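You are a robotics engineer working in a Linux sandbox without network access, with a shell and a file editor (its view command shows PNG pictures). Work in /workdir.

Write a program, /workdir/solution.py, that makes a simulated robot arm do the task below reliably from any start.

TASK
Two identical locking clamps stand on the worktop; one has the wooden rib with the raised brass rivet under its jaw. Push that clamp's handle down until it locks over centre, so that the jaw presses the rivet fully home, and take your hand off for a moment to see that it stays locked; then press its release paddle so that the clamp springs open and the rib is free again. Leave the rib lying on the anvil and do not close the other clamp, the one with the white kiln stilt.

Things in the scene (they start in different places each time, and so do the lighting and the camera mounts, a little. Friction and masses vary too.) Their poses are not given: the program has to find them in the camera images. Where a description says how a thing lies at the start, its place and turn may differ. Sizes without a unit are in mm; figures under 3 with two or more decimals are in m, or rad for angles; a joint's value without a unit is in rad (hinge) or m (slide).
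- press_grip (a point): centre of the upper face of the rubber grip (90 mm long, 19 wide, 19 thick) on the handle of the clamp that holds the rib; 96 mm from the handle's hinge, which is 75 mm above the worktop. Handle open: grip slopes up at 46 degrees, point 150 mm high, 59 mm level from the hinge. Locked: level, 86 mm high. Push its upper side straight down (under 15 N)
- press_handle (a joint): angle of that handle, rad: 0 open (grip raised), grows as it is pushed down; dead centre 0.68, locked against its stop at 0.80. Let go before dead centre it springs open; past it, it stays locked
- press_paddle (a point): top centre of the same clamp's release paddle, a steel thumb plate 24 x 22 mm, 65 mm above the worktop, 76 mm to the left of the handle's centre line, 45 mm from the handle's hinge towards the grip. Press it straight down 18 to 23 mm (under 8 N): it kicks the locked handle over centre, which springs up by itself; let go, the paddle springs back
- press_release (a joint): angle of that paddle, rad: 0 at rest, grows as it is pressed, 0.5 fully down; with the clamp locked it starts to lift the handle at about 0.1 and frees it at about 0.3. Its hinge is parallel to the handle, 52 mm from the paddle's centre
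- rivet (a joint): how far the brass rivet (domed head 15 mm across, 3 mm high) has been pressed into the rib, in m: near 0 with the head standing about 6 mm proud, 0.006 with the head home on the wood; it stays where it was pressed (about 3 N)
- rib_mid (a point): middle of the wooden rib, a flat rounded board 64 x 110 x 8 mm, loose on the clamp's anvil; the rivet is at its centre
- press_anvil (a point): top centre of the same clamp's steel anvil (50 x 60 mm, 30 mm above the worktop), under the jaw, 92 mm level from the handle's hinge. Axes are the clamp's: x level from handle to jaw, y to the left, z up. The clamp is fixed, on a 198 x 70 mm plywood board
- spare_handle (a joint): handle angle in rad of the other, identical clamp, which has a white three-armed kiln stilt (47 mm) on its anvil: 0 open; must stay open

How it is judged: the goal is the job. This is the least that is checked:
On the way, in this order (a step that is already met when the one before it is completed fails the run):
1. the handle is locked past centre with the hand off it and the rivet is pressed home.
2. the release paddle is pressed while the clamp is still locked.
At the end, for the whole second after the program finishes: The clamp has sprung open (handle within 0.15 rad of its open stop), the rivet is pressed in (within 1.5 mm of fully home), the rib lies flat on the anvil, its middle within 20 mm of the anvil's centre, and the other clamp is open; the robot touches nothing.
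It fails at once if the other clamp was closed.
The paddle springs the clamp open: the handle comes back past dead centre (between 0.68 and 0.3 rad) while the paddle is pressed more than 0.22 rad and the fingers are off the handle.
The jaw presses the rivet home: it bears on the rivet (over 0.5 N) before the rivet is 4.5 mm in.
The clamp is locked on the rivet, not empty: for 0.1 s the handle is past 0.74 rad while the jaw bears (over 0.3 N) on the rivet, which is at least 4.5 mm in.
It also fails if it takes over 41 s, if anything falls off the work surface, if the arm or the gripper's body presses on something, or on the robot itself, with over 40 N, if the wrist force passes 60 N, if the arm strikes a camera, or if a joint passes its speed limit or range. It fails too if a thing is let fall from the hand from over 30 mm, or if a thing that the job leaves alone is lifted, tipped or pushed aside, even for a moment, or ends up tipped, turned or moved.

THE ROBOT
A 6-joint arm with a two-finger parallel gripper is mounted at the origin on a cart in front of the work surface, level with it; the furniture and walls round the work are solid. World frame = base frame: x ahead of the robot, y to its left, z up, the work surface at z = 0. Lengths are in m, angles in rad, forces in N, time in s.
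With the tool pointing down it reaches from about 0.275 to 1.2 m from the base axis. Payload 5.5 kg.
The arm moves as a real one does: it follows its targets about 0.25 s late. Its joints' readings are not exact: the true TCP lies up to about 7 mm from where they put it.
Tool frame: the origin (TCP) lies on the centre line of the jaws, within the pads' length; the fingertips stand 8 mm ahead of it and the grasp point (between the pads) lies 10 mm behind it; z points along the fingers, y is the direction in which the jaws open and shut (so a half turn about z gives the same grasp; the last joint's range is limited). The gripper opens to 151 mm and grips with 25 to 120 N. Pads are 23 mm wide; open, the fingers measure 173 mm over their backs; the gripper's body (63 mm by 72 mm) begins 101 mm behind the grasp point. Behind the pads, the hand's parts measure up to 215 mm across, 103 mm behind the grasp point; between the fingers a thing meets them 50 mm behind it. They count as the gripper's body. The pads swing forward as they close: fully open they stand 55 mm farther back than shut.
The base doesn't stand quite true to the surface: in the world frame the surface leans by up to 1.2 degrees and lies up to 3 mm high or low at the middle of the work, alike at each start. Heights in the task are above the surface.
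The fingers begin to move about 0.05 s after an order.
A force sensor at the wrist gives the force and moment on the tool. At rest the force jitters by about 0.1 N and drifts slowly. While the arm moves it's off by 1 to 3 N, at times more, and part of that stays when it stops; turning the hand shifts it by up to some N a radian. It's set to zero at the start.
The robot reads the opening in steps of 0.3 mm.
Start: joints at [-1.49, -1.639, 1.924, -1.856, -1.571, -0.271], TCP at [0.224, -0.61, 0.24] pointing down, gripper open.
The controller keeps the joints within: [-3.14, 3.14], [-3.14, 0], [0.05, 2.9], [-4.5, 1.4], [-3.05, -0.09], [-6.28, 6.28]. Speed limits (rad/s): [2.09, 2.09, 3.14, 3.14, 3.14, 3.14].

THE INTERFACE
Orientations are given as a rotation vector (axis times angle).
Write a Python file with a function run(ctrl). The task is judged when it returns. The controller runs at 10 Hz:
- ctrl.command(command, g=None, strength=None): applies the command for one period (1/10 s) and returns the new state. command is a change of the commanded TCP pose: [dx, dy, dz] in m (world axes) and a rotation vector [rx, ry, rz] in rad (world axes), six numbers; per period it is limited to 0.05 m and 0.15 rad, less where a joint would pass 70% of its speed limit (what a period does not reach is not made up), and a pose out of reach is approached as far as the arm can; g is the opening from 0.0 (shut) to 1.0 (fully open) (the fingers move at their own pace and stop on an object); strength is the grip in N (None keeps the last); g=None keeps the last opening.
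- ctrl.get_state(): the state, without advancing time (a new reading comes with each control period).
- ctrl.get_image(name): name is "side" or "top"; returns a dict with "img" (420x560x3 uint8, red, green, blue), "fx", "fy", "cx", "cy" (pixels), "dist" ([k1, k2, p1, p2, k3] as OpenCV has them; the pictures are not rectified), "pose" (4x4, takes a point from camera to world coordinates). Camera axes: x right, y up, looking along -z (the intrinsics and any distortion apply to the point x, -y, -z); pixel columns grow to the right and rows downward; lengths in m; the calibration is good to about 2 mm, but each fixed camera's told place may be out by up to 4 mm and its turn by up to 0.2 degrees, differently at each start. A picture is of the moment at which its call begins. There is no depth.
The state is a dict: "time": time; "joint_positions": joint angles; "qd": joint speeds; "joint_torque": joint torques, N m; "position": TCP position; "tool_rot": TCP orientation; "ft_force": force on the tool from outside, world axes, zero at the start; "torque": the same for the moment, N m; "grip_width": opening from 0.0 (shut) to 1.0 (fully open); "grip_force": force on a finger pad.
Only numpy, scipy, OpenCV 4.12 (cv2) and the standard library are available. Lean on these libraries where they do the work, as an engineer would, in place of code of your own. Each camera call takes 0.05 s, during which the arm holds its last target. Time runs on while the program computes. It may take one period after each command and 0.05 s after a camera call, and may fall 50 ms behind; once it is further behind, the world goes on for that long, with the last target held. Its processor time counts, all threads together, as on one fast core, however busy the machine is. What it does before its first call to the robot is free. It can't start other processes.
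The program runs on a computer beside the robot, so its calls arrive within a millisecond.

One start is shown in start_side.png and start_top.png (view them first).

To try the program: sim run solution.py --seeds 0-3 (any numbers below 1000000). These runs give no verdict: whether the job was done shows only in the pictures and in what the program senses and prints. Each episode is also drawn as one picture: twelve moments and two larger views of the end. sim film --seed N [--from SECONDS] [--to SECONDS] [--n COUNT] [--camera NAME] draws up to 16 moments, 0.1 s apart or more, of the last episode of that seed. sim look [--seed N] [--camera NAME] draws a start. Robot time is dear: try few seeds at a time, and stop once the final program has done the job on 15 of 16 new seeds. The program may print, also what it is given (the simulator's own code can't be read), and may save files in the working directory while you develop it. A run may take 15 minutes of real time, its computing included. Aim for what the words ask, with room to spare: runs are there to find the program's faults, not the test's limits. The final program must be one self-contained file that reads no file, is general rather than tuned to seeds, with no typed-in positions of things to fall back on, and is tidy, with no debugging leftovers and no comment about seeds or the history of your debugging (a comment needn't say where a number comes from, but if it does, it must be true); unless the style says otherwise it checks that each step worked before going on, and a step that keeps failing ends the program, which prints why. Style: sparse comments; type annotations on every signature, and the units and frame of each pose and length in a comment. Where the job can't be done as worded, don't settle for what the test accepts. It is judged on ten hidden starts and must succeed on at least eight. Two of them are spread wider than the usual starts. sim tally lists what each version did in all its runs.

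View /workdir/start_side.png

View /workdir/start_top.png

```bash
cd /workdir; ls -la; sim --help; sim run --help; sim look --help; sim film --help; python3 -V; nproc
```

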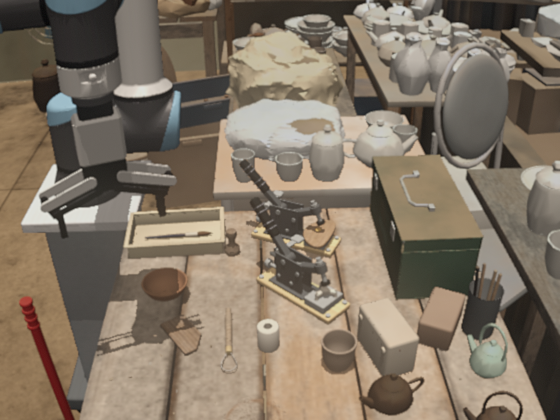

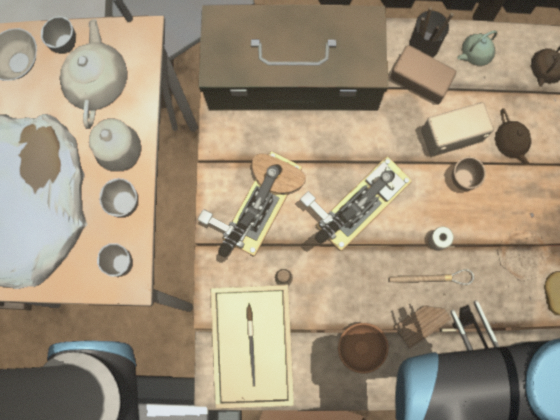

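```text
total 672
drwxr-xr-x  3 agent agent   4096 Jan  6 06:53 .
drwxr-xr-x 23 root  root    4096 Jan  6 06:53 ..
drwxr-xr-x  2 agent agent   4096 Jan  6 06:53 pics
-rw-r--r--  1 agent agent 318285 Jan  1  1970 start_side.png
-rw-r--r--  1 agent agent 356037 Jan  1  1970 start_top.png
usage: sim [-h] {run,look,film,tally} ...

positional arguments:
  {run,look,film,tally}

options:
  -h, --help            show this help message and exit
usage: sim run [-h] [--seeds SEEDS] [--film] program

positional arguments:
  program

options:
  -h, --help     show this help message and exit
  --seeds SEEDS
  --film
usage: sim look [-h] [--seed SEED] [--camera CAMERA]

options:
  -h, --help       show this help message and exit
  --seed SEED
  --camera CAMERA
usage: sim film [-h] [--seed SEED] [--from START] [--to STOP] [--n N]
                [--camera CAMERA]

options:
  -h, --help       show this help message and exit
  --seed SEED
  --from START
  --to STOP
  --n N
  --camera CAMERA
Python 3.13.15
4
```

```bash
cd /workdir; sim look --seed 1; sim look --seed 2 --camera top; ls -la pics; sim tally
cat > grab.py <<'E'
import numpy as np, pickle, time
def run(ctrl):
    d={n:ctrl.get_image(n) for n in ("top","side")}
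    d2={n:ctrl.get_image(n) for n in ("top","side")}
    s=ctrl.get_state()
    print(s)
    for n in d: print({k:v for k,v in d[n].items() if k!='img'})
    pickle.dump((d,d2,s),open(f"/workdir/data/g_{time.time_ns()}.pkl","wb"))
E
mkdir -p data; sim run grab.py --seeds 0-1; ls data pics
```

```text
picture: /workdir/pics/look_1.png
picture: /workdir/pics/look_2.png
total 668
drwxr-xr-x 2 agent agent   4096 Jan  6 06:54 .
drwxr-xr-x 3 agent agent   4096 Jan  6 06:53 ..
-rw-r--r-- 1 agent agent 308480 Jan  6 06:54 look_1.png
-rw-r--r-- 1 agent agent 361715 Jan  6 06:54 look_2.png
no runs yet
seed 0: ran (1.5 s)
  peaks (forces smoothed over 0.04 s; joint_speed as a share of its limit): {'wrist_N': 0.04, 'joint_speed': 0.0}
  printed:
    {'time': 0.2, 'joint_positions': array([-1.48998212, -1.63872245,  1.92419566, -1.85630632, -1.57081306,
           -0.27100549]), 'qd': array([-0.00085613,  0.0001671 ,  0.00058469, -0.00041766,  0.00049111,
            0.00025553]), 'joint_torque': array([-4.40277932e-01, -4.03281487e+01, -4.71389772e+01, -4.51238686e+00,
           -2.73903163e-02,  2.69614717e-03]), 'position': array([ 0.22398432, -0.6102086 ,  0.24002859]), 'tool_rot': array([ 2.57588875e+00, -1.79837604e+00,  1.65248800e-05]), 'ft_force': array([-0.13902378, -0.01705092, -0.10089465]), 'torque': array([-0.00427645, -0.00253412,  0.00185772]), 'grip_force': 0.0, 'grip_width': 0.9990716180371354}
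    {'fx': 751.9065274040606, 'fy': 751.9065274040606, 'cx': 288.26728474243845, 'cy': 206.54750075074887, 'dist': array([-0.29969792,  0.        ,  0.        ,  0.        ,  0.        ]), 'pose': array([[ 0.00403648,  0.98598181, -0.16680399,  0.29745848],
           [-0.99998803,  0.00351845, -0.00340103, -0.31014587],
           [-0.00276646,  0.16681572,  0.98598421,  1.42204661],
           [ 0.        ,  0.        ,  0.        ,  1.        ]])}
    {'fx': 626.9258947433251, 'fy': 626.9258947433251, 'cx': 279.4225180898085, 'cy': 208.49433168412935, 'dist': array([-0.2518413,  0.       ,  0.       ,  0.       ,  0.       ]), 'pose': array([[ 0.99771949,  0.04516775, -0.05015678,  0.43355494],
           [-0.066218  ,  0.5110386 , -0.85700334, -1.45105783],
           [-0.01307686,  0.85837022,  0.51286408,  0.79881962],
           [ 0.        ,  0.        ,  0.        ,  1.        ]])}
seed 1: ran (1.5 s)
  peaks (forces smoothed over 0.04 s; joint_speed as a share of its limit): {'wrist_N': 0.04, 'joint_speed': 0.0}
  printed:
    {'time': 0.2, 'joint_positions': array([-1.49000088, -1.63868625,  1.92419338, -1.8563032 , -1.57080083,
           -0.27100361]), 'qd': array([-0.00064083, -0.00069169, -0.00032723,  0.0005087 , -0.00060148,
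           -0.00045223]), 'joint_torque': array([-4.18027922e-01, -4.03138650e+01, -4.71298100e+01, -4.53073021e+00,
           -4.93802344e-02,  3.88807279e-02]), 'position': array([ 0.22397783, -0.61021458,  0.24000707]), 'tool_rot': array([ 2.57589999e+00, -1.79842344e+00, -5.71158613e-06]), 'ft_force': array([-0.04400829, -0.03896652, -0.05871966]), 'torque': array([-0.00162151, -0.00740539,  0.00196707]), 'grip_force': 0.0, 'grip_width': 0.9990716180371354}
    {'fx': 751.9065274040606, 'fy': 751.9065274040606, 'cx': 288.26728474243845, 'cy': 206.54750075074887, 'dist': array([-0.29969792,  0.        ,  0.        ,  0.        ,  0.        ]), 'pose': array([[-1.92333708e-02,  9.89630942e-01, -1.42340004e-01,
             2.99725307e-01],
           [-9.99815016e-01, -1.90224356e-02,  2.84264475e-03,
            -3.21576439e-01],
           [ 1.05515645e-04,  1.42368347e-01,  9.89813741e-01,
             1.41910528e+00],
           [ 0.00000000e+00,  0.00000000e+00,  0.00000000e+00,
             1.00000000e+00]])}
    {'fx': 626.9258947433251, 'fy': 626.9258947433251, 'cx': 279.4225180898085, 'cy': 208.49433168412935, 'dist': array([-0.2518413,  0.       ,  0.       ,  0.       ,  0.       ]), 'pose': array([[ 0.99893065,  0.02769907, -0.03701778,  0.45094694],
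           [-0.04611303,  0.53910013, -0.84097838, -1.44597662],
           [-0.00333803,  0.84178608,  0.53980093,  0.82191023],
           [ 0.        ,  0.        ,  0.        ,  1.        ]])}
2 run
data:
g_1799218461450704022.pkl
g_1799218462304566681.pkl

pics:
look_1.png
look_2.png
```

```bash
cd /workdir; for s in 0 1 2 3 4 5 6 7 8 9 10 11; do sim look --seed $s --camera top >/dev/null; cp pics/look_$s.png data/top_$s.png; done
python3 -c "
import cv2,numpy as np
ims=[cv2.imread(f'data/top_{s}.png') for s in range(12)]
print(ims[0].shape)
cv2.imwrite('pics/m.png',np.vstack([np.hstack(ims[i*3:i*3+3]) for i in range(4)]))
a=cv2.imread('start_top.png')[135:275,185:425]; b=cv2.imread('start_side.png')[150:330,220:370]
cv2.imwrite('pics/a.png',cv2.resize(a,None,fx=6,fy=6,interpolation=cv2.INTER_CUBIC))
cv2.imwrite('pics/b.png',cv2.resize(b,None,fx=6,fy=6,interpolation=cv2.INTER_CUBIC))
"
```

View /workdir/pics/m.png

View /workdir/pics/a.png

View /workdir/pics/b.png

```text
cp: cannot stat 'pics/look_0.png': No such file or directory
[ WARN:0@0.013] global loadsave.cpp:275 findDecoder imread_('data/top_0.png'): can't open/read file: check file path/integrity
Traceback (most recent call last):
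  File "<string>", line 4, in <module>
    print(ims[0].shape)
          ^^^^^^^^^^^^
AttributeError: 'NoneType' object has no attribute 'shape'
```

```text
The path /workdir/pics/m.png does not exist. Please provide a valid path.
```

```text
The path /workdir/pics/a.png does not exist. Please provide a valid path.
```

```text
The path /workdir/pics/b.png does not exist. Please provide a valid path.
```

```bash
cd /workdir; ls pics data; sim look --seed 3 --camera top
```

```text
data:
g_1799218461450704022.pkl
g_1799218462304566681.pkl
top_1.png
top_10.png
top_11.png
top_2.png
top_3.png
top_4.png
top_5.png
top_6.png
top_7.png
top_8.png
top_9.png

pics:
look_1.png
look_10.png
look_11.png
look_12.png
look_13.png
look_14.png
look_2.png
look_3.png
look_4.png
look_5.png
look_6.png
look_7.png
look_8.png
look_9.png
picture: /workdir/pics/look_15.png
```

```bash
cd /workdir; rm data/top_*; python3 -c "
import cv2,numpy as np
ims=[cv2.imread(f'pics/look_{s+3}.png') for s in range(12)]
print(ims[0].shape)
cv2.imwrite('pics/m.png',np.vstack([np.hstack(ims[i*3:i*3+3]) for i in range(4)]))
a=cv2.imread('start_top.png')[135:275,185:425]; b=cv2.imread('start_side.png')[150:330,220:370]
cv2.imwrite('pics/a.png',cv2.resize(a,None,fx=6,fy=6,interpolation=cv2.INTER_CUBIC))
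cv2.imwrite('pics/b.png',cv2.resize(b,None,fx=6,fy=6,interpolation=cv2.INTER_CUBIC))
"
```

View /workdir/pics/m.png

View /workdir/pics/a.png

View /workdir/pics/b.png

```text
(420, 560, 3)
```

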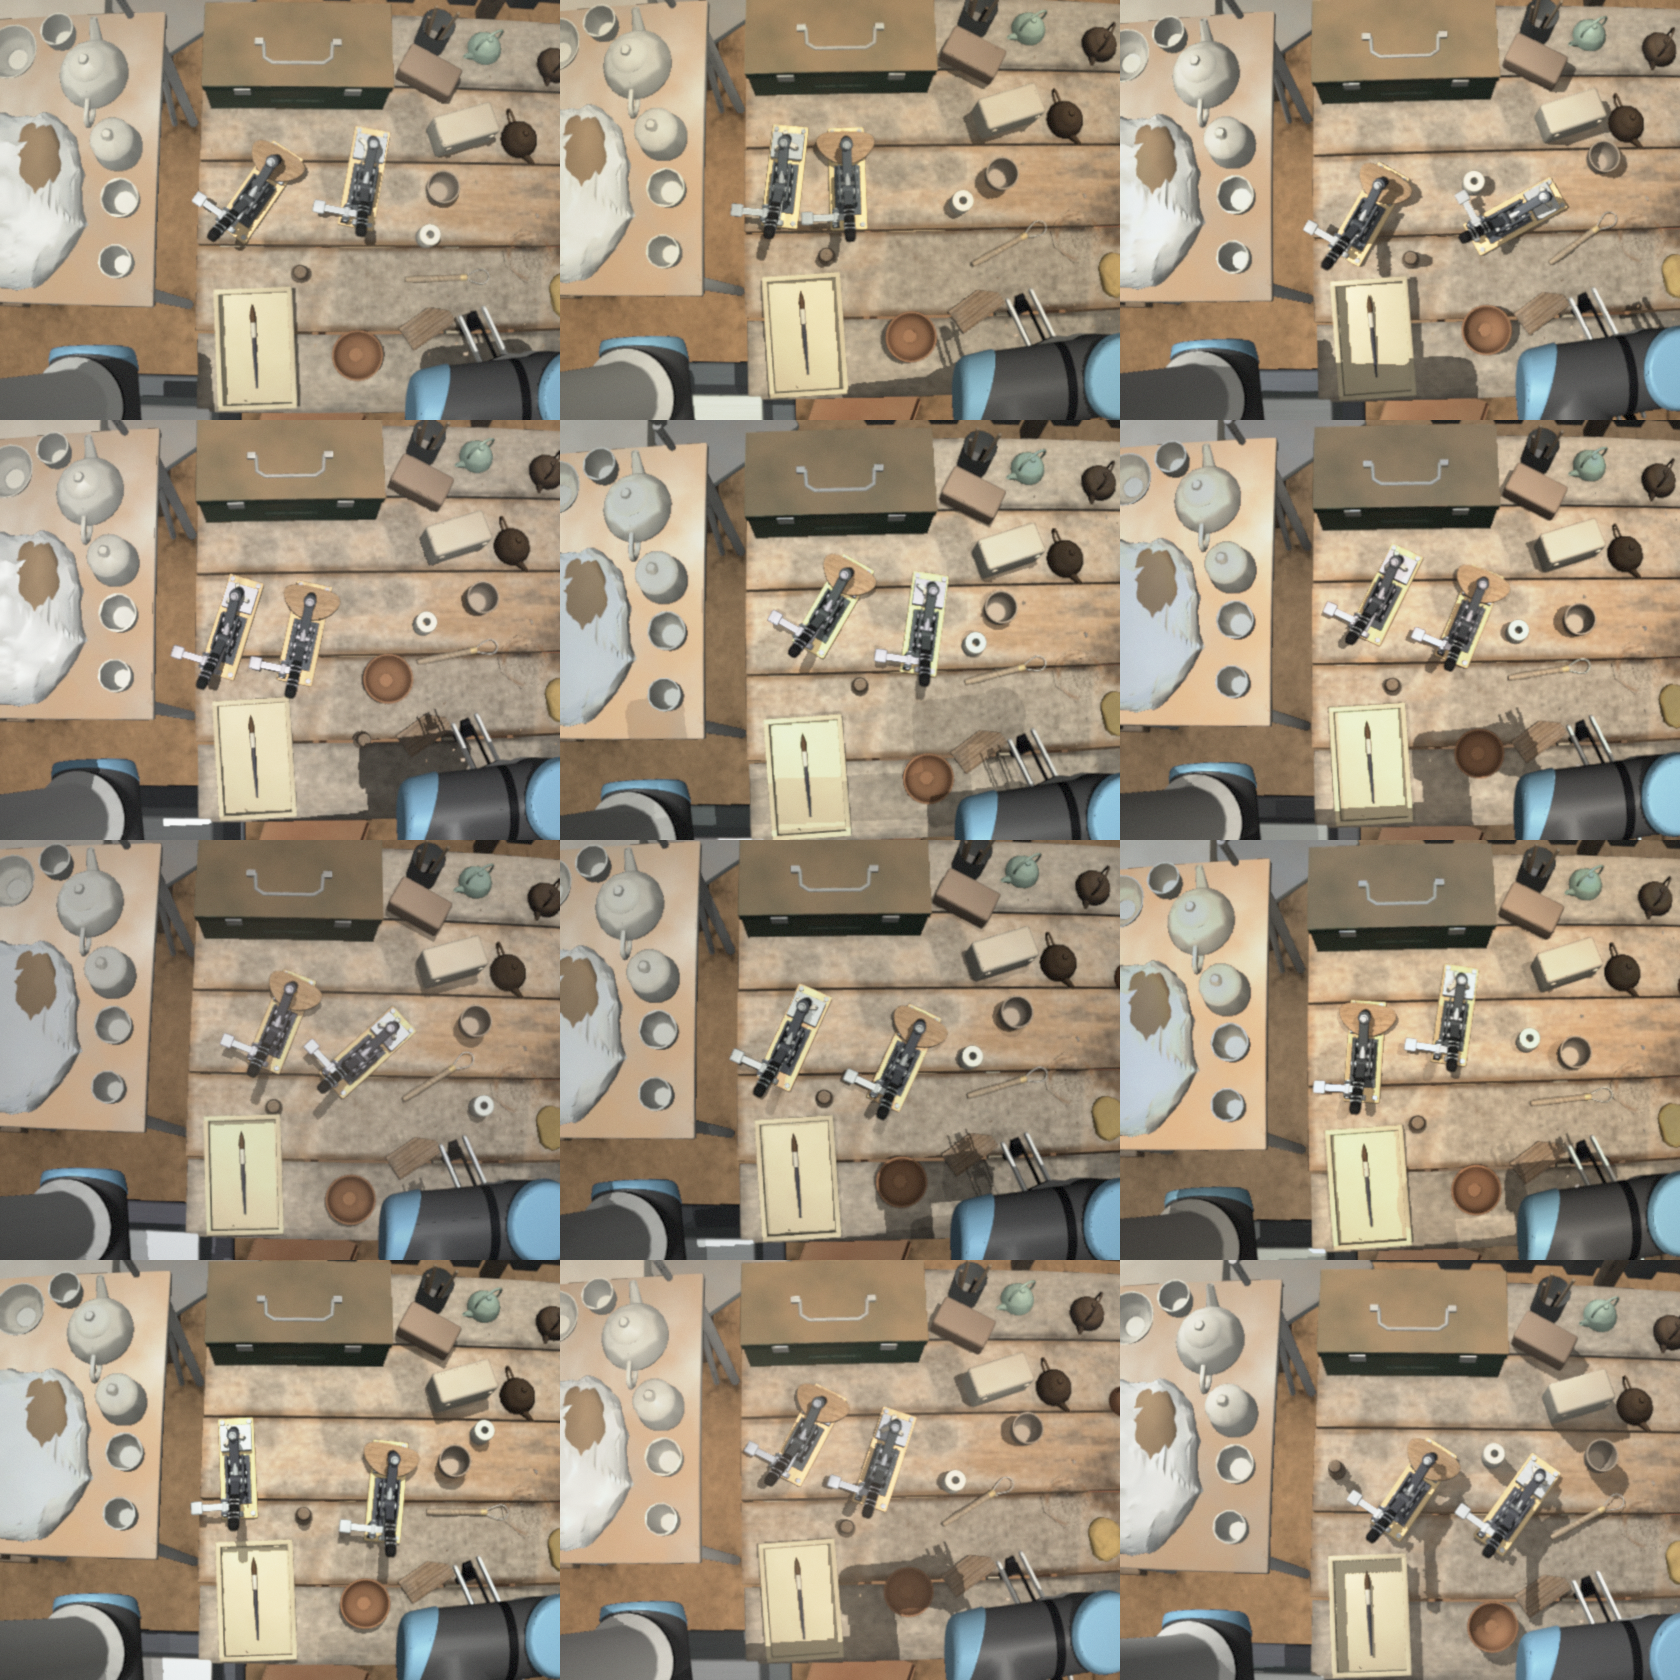

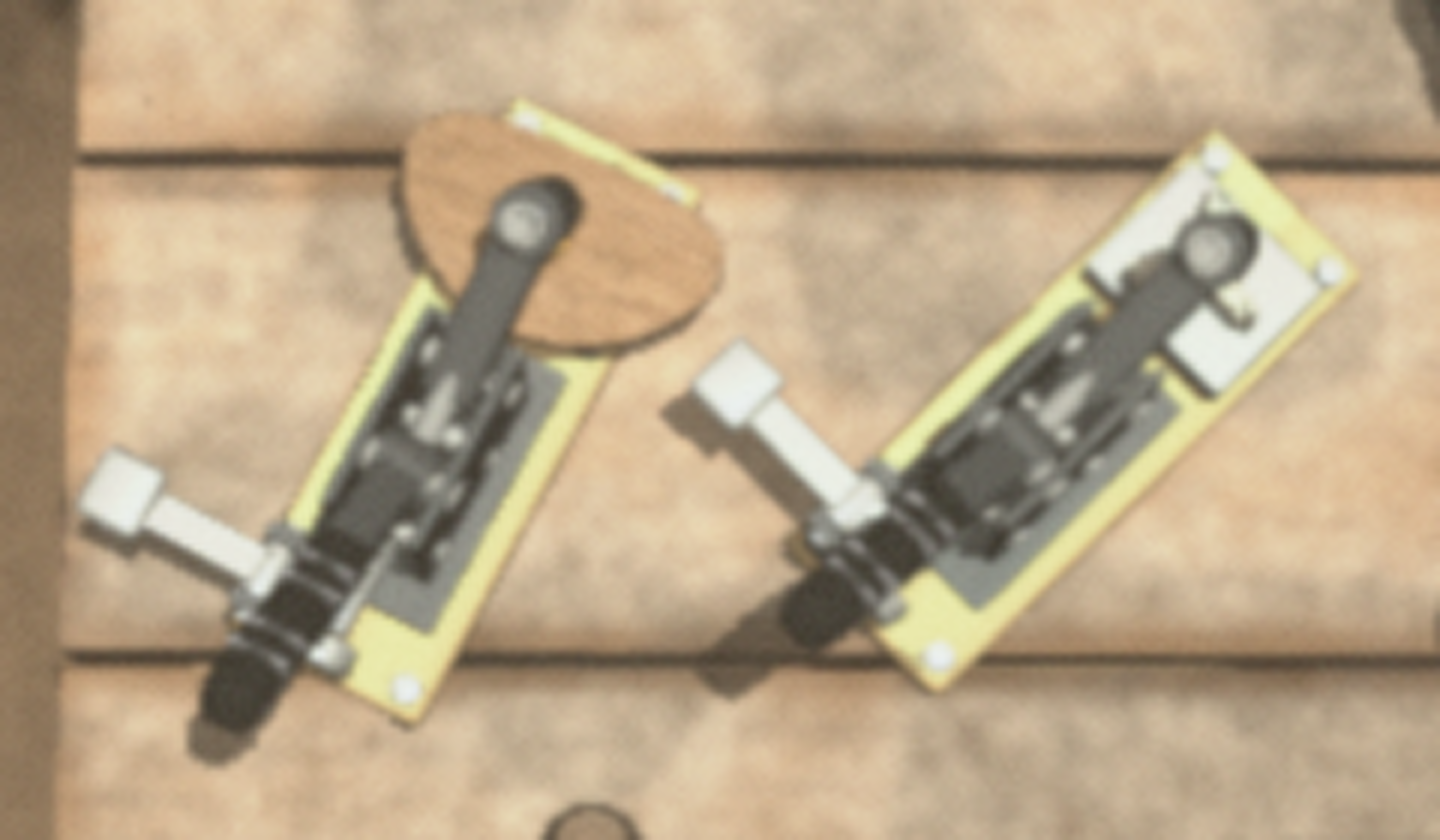

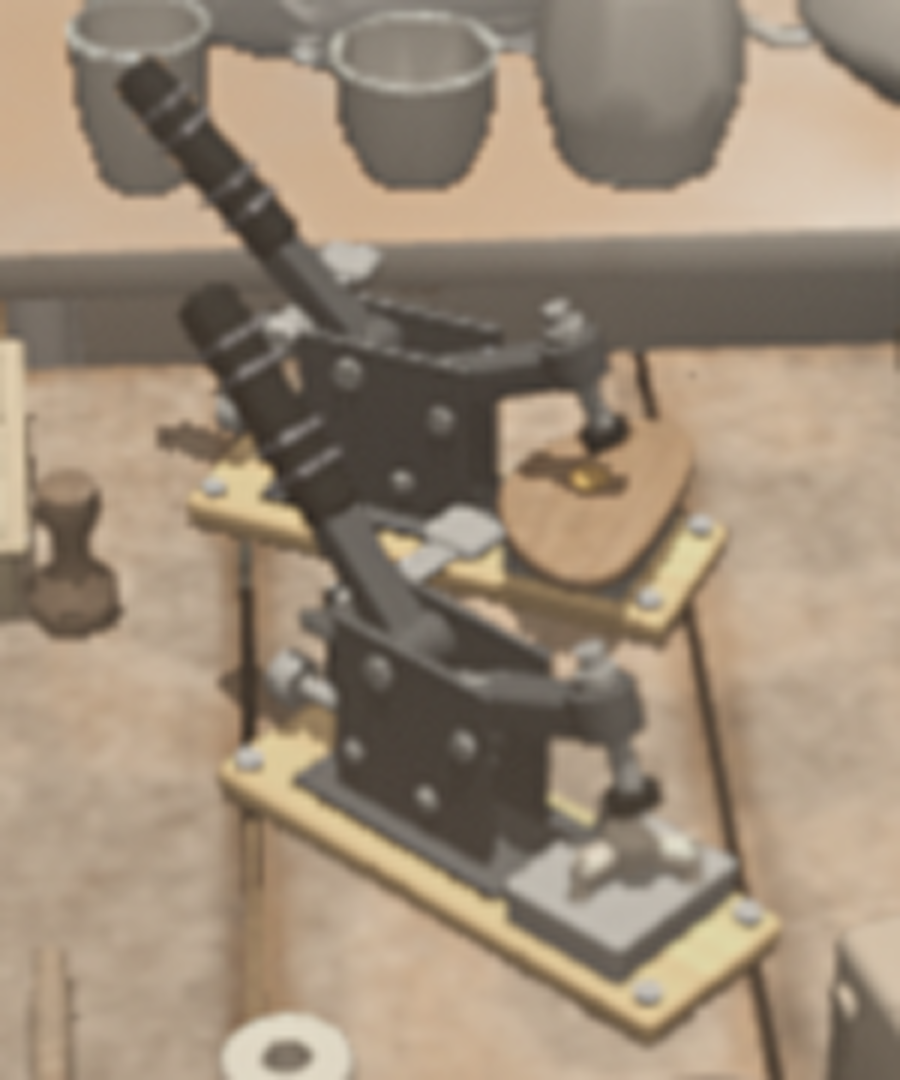

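```bash
cd /workdir; cat > grab.py <<'E'
import numpy as np, pickle, time
def run(ctrl):
    d={n:ctrl.get_image(n) for n in ("top","side")}
    f=f"/workdir/data/h_{time.time_ns()}.pkl"
    pickle.dump(d,open(f,"wb")); print(f)
E
sim run grab.py --seeds 2-15 | grep -E "seed|pkl" | paste - - | tee log.txt
python3 - <<'E'
import re,os,glob,pickle
for l in open('log.txt'):
    s=re.search(r'seed (\d+)',l)[1]; f=re.search(r'/workdir\S+pkl',l)[0]; os.rename(f,f'data/s{s}.pkl')
for s,f in enumerate(sorted(glob.glob('data/g_*'))):
    d,d2,_=pickle.load(open(f,'rb')); pickle.dump(d,open(f'data/s{s}.pkl','wb'))
    print((d['top']['img'].astype(float)-d2['top']['img']).std(), d['top']['pose'][:3,3])
import cv2,numpy as np
D=[pickle.load(open(f'data/s{s}.pkl','rb')) for s in range(16)]
ims=[cv2.resize(d['side']['img'][130:350,170:400,::-1],None,fx=2,fy=2,interpolation=cv2.INTER_CUBIC) for d in D]
cv2.imwrite('pics/m.png',np.vstack([np.hstack(ims[i*4:i*4+4]) for i in range(4)]))
E
```

View /workdir/pics/m.png

```text
seed 2: ran (1.4 s)	    /workdir/data/h_1799218553196563014.pkl
seed 3: ran (1.4 s)	    /workdir/data/h_1799218552723933842.pkl
seed 4: ran (1.4 s)	    /workdir/data/h_1799218553379386293.pkl
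seed 5: ran (1.4 s)	    /workdir/data/h_1799218553323176646.pkl
seed 6: ran (1.4 s)	    /workdir/data/h_1799218555877610834.pkl
seed 7: ran (1.4 s)	    /workdir/data/h_1799218556757215951.pkl
seed 8: ran (1.4 s)	    /workdir/data/h_1799218556321662197.pkl
seed 9: ran (1.4 s)	    /workdir/data/h_1799218556356637915.pkl
seed 10: ran (1.4 s)	    /workdir/data/h_1799218559116039421.pkl
seed 11: ran (1.4 s)	    /workdir/data/h_1799218558996775808.pkl
seed 12: ran (1.4 s)	    /workdir/data/h_1799218560420540163.pkl
seed 13: ran (1.4 s)	    /workdir/data/h_1799218560946330392.pkl
seed 14: ran (1.4 s)	    /workdir/data/h_1799218562253781334.pkl
seed 15: ran (1.4 s)	    /workdir/data/h_1799218562806310201.pkl
2.2485164587756743 [ 0.29972531 -0.32157644  1.41910528]
2.2319452920810874 [ 0.29745848 -0.31014587  1.42204661]
```

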